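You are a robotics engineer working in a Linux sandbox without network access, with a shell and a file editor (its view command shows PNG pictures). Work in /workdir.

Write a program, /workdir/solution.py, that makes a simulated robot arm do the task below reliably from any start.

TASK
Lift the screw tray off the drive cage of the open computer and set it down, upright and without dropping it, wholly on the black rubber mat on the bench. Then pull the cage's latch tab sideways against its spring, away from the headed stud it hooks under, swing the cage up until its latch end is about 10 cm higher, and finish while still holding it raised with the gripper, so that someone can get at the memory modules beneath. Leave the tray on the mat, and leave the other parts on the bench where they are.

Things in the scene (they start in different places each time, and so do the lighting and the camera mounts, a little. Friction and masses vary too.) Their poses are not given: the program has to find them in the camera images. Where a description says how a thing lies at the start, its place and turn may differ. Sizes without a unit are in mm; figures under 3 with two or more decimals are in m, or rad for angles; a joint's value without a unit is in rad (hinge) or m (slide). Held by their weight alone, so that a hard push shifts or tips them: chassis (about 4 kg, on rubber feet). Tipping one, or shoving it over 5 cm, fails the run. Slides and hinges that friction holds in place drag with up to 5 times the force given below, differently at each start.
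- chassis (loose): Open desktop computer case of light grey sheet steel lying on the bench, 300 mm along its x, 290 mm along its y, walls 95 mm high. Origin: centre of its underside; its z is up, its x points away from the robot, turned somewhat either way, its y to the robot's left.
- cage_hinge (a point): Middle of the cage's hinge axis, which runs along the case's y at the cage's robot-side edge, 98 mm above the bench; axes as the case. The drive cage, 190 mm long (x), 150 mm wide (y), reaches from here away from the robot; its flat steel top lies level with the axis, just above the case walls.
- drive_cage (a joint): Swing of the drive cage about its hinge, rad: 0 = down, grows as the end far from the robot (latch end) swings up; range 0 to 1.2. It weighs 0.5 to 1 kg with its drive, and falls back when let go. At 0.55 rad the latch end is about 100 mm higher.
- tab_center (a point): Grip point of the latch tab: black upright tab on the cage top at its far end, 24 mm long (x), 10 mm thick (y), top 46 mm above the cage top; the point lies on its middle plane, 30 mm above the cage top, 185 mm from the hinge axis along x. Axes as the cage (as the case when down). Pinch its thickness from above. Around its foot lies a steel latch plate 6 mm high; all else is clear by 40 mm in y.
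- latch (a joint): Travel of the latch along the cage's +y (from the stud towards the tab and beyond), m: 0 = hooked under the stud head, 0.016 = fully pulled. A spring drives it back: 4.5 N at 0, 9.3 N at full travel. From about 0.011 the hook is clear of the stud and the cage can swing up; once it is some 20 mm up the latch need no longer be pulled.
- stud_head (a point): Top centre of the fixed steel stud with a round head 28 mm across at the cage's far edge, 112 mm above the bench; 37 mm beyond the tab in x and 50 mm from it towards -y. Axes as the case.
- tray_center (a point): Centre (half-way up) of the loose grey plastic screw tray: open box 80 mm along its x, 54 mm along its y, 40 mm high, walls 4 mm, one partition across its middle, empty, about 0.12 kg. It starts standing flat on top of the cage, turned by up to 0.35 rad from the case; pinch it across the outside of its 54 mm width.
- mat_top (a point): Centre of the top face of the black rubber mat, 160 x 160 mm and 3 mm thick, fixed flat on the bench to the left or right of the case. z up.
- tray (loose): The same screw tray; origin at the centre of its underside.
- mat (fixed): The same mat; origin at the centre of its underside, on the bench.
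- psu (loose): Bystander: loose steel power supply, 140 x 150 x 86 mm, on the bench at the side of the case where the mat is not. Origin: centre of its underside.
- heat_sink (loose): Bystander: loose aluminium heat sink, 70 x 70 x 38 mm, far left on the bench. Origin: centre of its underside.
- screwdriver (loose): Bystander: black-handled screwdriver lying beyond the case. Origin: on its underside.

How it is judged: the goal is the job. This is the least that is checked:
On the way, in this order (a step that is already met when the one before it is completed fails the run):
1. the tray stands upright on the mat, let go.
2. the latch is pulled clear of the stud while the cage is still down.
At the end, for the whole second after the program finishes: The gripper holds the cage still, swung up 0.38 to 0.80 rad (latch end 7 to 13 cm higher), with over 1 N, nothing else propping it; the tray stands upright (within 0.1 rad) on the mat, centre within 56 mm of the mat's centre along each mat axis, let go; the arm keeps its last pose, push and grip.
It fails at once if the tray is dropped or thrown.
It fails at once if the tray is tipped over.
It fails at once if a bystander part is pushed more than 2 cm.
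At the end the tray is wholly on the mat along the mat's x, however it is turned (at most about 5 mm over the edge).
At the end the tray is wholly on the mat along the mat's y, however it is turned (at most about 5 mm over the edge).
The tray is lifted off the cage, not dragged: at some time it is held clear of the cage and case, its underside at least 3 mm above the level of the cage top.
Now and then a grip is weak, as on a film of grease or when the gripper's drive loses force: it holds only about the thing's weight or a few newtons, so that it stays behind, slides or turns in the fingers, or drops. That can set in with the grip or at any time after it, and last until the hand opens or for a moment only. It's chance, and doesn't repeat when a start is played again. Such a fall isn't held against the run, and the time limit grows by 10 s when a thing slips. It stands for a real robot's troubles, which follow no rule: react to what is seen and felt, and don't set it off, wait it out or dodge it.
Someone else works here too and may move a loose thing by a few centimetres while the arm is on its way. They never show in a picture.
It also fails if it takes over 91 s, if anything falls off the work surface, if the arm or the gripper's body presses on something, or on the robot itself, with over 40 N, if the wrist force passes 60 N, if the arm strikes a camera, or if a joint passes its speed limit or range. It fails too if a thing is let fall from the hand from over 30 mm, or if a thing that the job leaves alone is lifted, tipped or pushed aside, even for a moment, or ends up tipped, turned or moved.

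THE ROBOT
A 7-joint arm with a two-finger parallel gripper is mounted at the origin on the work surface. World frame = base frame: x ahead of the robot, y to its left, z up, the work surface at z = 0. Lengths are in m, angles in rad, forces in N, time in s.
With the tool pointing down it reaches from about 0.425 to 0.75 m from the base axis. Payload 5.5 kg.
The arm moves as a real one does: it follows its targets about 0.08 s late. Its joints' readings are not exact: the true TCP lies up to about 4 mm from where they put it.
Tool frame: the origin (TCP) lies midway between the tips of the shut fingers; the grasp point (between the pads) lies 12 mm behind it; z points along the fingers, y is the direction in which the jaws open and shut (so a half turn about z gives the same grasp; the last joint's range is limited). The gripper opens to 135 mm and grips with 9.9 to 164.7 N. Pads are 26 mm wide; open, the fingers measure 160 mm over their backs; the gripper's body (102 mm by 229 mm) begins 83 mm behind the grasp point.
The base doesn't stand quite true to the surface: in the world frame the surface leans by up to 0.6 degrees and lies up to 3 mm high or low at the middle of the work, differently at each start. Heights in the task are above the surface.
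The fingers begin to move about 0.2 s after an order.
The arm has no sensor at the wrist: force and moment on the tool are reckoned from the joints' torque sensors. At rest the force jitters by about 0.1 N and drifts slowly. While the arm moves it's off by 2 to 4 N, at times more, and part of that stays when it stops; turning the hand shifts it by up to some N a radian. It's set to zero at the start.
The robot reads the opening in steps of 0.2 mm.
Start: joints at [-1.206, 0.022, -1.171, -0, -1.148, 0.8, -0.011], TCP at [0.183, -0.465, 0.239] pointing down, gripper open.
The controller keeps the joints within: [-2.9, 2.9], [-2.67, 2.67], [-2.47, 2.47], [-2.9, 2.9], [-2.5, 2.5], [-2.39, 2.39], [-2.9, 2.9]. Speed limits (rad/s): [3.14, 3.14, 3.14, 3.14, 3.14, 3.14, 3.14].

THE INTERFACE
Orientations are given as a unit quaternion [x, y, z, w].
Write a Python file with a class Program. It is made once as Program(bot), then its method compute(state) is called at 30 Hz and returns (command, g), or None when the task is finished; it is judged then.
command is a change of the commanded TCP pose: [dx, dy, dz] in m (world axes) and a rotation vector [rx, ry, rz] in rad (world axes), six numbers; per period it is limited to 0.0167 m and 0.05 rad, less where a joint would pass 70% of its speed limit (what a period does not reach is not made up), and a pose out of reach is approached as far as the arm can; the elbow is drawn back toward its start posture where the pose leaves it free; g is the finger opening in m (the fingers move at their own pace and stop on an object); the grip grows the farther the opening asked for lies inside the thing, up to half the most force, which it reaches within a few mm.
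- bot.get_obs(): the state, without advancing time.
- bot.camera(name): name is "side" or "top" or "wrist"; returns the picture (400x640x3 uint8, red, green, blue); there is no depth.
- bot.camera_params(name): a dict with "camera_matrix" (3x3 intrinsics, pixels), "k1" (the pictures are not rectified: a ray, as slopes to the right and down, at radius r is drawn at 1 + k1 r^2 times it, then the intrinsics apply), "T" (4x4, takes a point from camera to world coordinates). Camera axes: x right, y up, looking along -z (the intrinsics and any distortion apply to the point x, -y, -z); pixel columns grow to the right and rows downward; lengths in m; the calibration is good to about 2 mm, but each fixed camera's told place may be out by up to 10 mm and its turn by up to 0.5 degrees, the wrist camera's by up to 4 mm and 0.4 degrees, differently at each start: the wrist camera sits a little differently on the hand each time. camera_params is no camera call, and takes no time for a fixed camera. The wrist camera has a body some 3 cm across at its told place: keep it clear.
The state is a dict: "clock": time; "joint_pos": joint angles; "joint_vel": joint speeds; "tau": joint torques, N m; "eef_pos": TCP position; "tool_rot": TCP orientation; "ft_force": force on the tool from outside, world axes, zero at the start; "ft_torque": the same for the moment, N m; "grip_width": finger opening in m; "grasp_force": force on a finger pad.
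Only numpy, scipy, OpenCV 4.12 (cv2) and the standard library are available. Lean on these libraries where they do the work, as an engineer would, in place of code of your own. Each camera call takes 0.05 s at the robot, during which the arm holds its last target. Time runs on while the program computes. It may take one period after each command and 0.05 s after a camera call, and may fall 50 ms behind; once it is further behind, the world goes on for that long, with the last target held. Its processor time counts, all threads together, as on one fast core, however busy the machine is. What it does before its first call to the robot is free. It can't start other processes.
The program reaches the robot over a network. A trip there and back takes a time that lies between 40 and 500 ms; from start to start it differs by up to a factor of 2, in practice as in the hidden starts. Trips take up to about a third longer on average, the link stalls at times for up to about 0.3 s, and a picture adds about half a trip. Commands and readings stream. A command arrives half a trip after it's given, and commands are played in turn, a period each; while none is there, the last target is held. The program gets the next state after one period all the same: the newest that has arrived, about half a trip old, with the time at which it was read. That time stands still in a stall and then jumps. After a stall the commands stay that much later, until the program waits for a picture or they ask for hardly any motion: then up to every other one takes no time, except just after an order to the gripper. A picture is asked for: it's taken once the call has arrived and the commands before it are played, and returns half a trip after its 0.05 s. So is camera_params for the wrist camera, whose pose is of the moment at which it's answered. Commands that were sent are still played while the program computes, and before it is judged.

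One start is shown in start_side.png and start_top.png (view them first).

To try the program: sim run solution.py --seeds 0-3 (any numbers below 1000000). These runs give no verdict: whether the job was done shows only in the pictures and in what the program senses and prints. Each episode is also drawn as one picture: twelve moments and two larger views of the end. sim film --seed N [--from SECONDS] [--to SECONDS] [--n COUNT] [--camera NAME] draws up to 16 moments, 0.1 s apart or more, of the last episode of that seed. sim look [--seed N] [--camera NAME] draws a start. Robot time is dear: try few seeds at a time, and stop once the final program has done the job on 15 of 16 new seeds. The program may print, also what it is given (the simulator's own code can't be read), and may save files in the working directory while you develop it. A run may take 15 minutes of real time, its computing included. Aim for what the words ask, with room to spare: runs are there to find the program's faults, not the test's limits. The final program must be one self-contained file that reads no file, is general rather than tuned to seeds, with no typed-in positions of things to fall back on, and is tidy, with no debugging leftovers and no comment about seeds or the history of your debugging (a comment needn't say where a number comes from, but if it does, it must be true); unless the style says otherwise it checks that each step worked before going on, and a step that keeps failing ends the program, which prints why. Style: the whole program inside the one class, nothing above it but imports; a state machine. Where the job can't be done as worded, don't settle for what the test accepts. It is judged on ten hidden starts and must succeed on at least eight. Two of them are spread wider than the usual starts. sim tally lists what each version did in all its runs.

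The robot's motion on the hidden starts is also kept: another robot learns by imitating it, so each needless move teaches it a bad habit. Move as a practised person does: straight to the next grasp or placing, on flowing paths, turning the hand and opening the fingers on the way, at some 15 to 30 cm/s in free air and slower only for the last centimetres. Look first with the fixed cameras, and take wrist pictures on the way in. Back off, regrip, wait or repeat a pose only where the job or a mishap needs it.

View /workdir/start_side.png

View /workdir/start_top.png

```bash
cd /workdir; ls -la; sim --help; sim run --help; sim look --help; sim film --help; nproc; python3 -V
```

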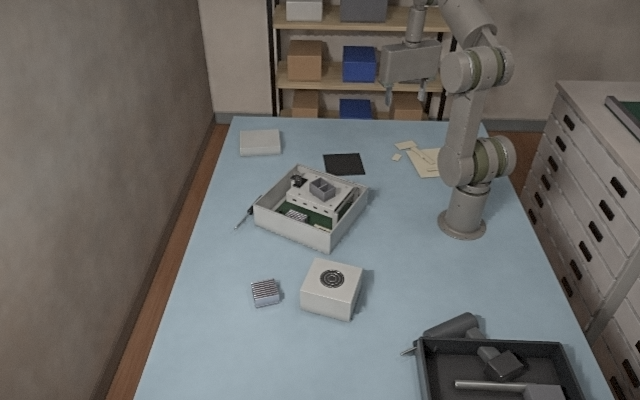

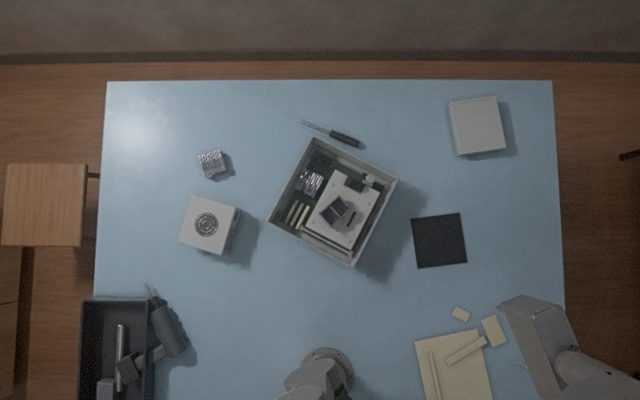

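```text
total 648
drwxr-xr-x  3 agent agent   4096 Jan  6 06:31 .
drwxr-xr-x 23 root  root    4096 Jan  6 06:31 ..
drwxr-xr-x  2 agent agent   4096 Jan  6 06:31 pics
-rw-r--r--  1 agent agent 327025 Jan  1  1970 start_side.png
-rw-r--r--  1 agent agent 320519 Jan  1  1970 start_top.png
usage: sim [-h] {run,look,film,tally} ...

positional arguments:
  {run,look,film,tally}

options:
  -h, --help            show this help message and exit
usage: sim run [-h] [--seeds SEEDS] [--film] program

positional arguments:
  program

options:
  -h, --help     show this help message and exit
  --seeds SEEDS
  --film
usage: sim look [-h] [--seed SEED] [--camera CAMERA]

options:
  -h, --help       show this help message and exit
  --seed SEED
  --camera CAMERA
usage: sim film [-h] [--seed SEED] [--from START] [--to STOP] [--n N]
                [--camera CAMERA]

options:
  -h, --help       show this help message and exit
  --seed SEED
  --from START
  --to STOP
  --n N
  --camera CAMERA
4
Python 3.13.15
```

```bash
cd /workdir; for s in 1 2 3 4 5 6 7 8; do sim look --seed $s --camera top; done; sim look --seed 1 --camera wrist; sim look --seed 1; ls pics; sim tally; python3 -c "import matplotlib; print('mpl')"; pip list 2>/dev/null
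```

```text
picture: /workdir/pics/look_1.png
picture: /workdir/pics/look_2.png
picture: /workdir/pics/look_3.png
picture: /workdir/pics/look_4.png
picture: /workdir/pics/look_5.png
picture: /workdir/pics/look_6.png
picture: /workdir/pics/look_7.png
picture: /workdir/pics/look_8.png
picture: /workdir/pics/look_9.png
picture: /workdir/pics/look_10.png
look_1.png
look_10.png
look_2.png
look_3.png
look_4.png
look_5.png
look_6.png
look_7.png
look_8.png
look_9.png
no runs yet
Traceback (most recent call last):
  File "<string>", line 1, in <module>
    import matplotlib; print('mpl')
    ^^^^^^^^^^^^^^^^^
ModuleNotFoundError: No module named 'matplotlib'
```

```bash
cd /workdir; python3 -c "
import cv2,numpy as np
ims=[cv2.imread(f'pics/look_{i}.png') for i in range(1,11)]
print([i.shape for i in ims])
cv2.imwrite('m.png',np.vstack([np.hstack(ims[i:i+2]) for i in range(0,8,2)]))
"
```

View /workdir/m.png

View /workdir/pics/look_9.png

```text
[(400, 640, 3), (400, 640, 3), (400, 640, 3), (400, 640, 3), (400, 640, 3), (400, 640, 3), (400, 640, 3), (400, 640, 3), (400, 640, 3), (400, 640, 3)]
```

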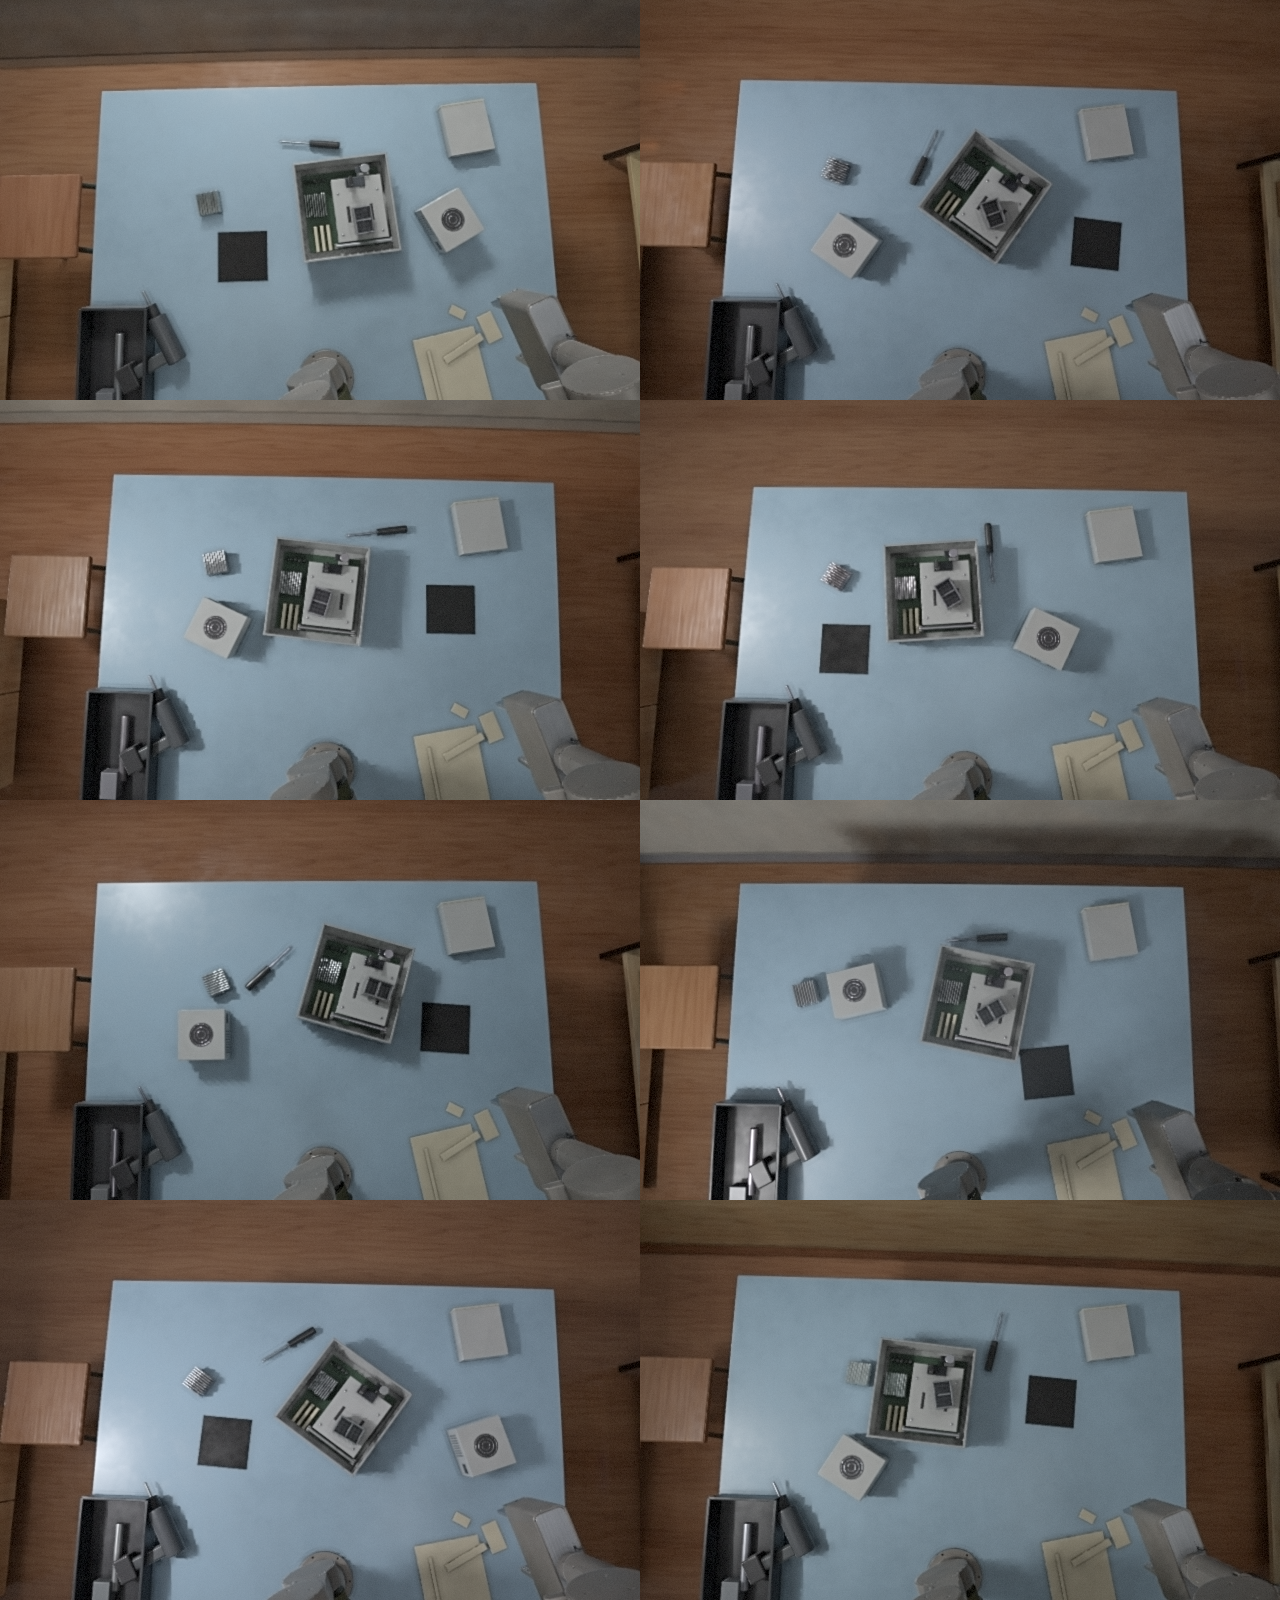

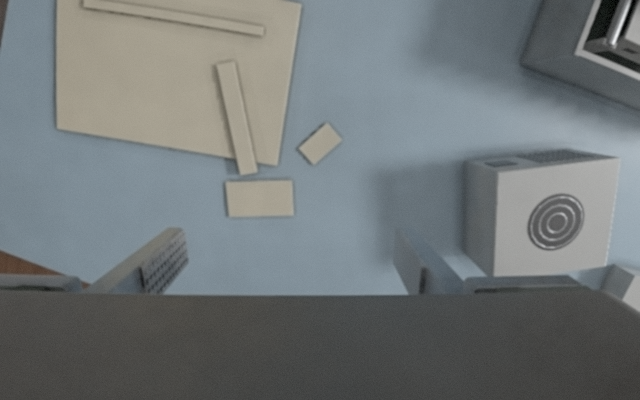

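```bash
cd /workdir; mkdir -p data; cat > probe0.py <<'E'
import numpy as np, pickle, cv2, os
from scipy.spatial.transform import Rotation as R
class Program:
    def __init__(s,bot):
        s.bot=bot; np.set_printoptions(precision=4,suppress=True)
        st=bot.get_obs(); print(st)
        d={}
        for n in ['top','side','wrist']:
            p=bot.camera_params(n); print(n,p, bot.get_obs()['clock']); d[n]=(bot.camera(n),p); print(bot.get_obs()['clock'])
        T=np.eye(4);T[:3,:3]=R.from_quat(st['tool_rot']).as_matrix();T[:3,3]=st['eef_pos']
        print(T, np.linalg.inv(T)@d['wrist'][1]['T'])
        pickle.dump(d,open('data/p0.pkl','wb'))
    def compute(s,st):
        return None
E
sim run probe0.py --seeds 1; sim tally
```

```text
seed 1: ran (2.7 s)
  peaks (forces smoothed over 0.04 s; joint_speed as a share of its limit): {'wrist_N': 0.03, 'joint_speed': 0.0}
  printed:
    {'clock': 0.0, 'joint_pos': array([-1.2064,  0.023 , -1.1716,  0.0001, -1.1482,  0.8002, -0.0114]), 'joint_vel': array([-0.0025, -0.0001,  0.0035,  0.0024,  0.0016,  0.0026,  0.0013]), 'tau': array([  0.3172, -52.6069,  47.1679,  -1.6341,   5.8385,  -0.0562,
             0.0034]), 'eef_pos': array([ 0.1834, -0.4648,  0.238 ]), 'tool_rot': array([ 0.5626,  0.8268,  0.0004, -0.0005]), 'ft_force': array([0., 0., 0.]), 'ft_torque': array([ 0.0022, -0.005 ,  0.0015]), 'grasp_force': 0.0, 'grip_width': 0.135113}
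    top {'camera_matrix': array([[387.5897,   0.    , 316.7634],
           [  0.    , 387.5897, 198.2829],
           [  0.    ,   0.    ,   1.    ]]), 'k1': -0.03263742455926467, 'T': array([[-0.02  ,  0.993 , -0.1167,  0.4073],
           [-0.9998, -0.0204, -0.0028,  0.0275],
           [-0.0052,  0.1166,  0.9932,  1.2537],
           [ 0.    ,  0.    ,  0.    ,  1.    ]])} 0.0
    0.275
    side {'camera_matrix': array([[473.631 ,   0.    , 312.8447],
           [  0.    , 473.631 , 203.3188],
           [  0.    ,   0.    ,   1.    ]]), 'k1': 0.0028259814436212196, 'T': array([[-0.9997,  0.0089, -0.0226,  0.5076],
           [-0.0232, -0.6263,  0.7792,  1.2853],
           [-0.0072,  0.7795,  0.6263,  1.1124],
           [ 0.    ,  0.    ,  0.    ,  1.    ]])} 0.275
    0.5917
    wrist {'camera_matrix': array([[320.5203,   0.    , 316.7779],
           [  0.    , 320.5203, 198.1914],
           [  0.    ,   0.    ,   1.    ]]), 'k1': -0.0567828042486576, 'T': array([[ 0.9298, -0.355 , -0.0972,  0.1665],
           [ 0.3681,  0.8965,  0.2466, -0.3814],
           [-0.0004, -0.2651,  0.9642,  0.4329],
           [ 0.    ,  0.    ,  0.    ,  1.    ]])} 0.8833
    1.2667
    [[-0.367   0.9302 -0.0004  0.1834]
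     [ 0.9302  0.367   0.0012 -0.4648]
     [ 0.0013  0.0001 -1.      0.238 ]
     [ 0.      0.      0.      1.    ]] [[ 0.0011  0.9639  0.2664  0.084 ]
     [ 1.     -0.0012  0.0002  0.0149]
     [ 0.0005  0.2664 -0.9639 -0.1948]
     [ 0.      0.      0.      1.    ]]
1 run
version 1, probe0.py: 1 runs, on seeds 1; peak wrist force 0 N, highest fall 0 mm, largest shift of a thing to be left alone 0 mm
The program as it stands hasn't run.
```

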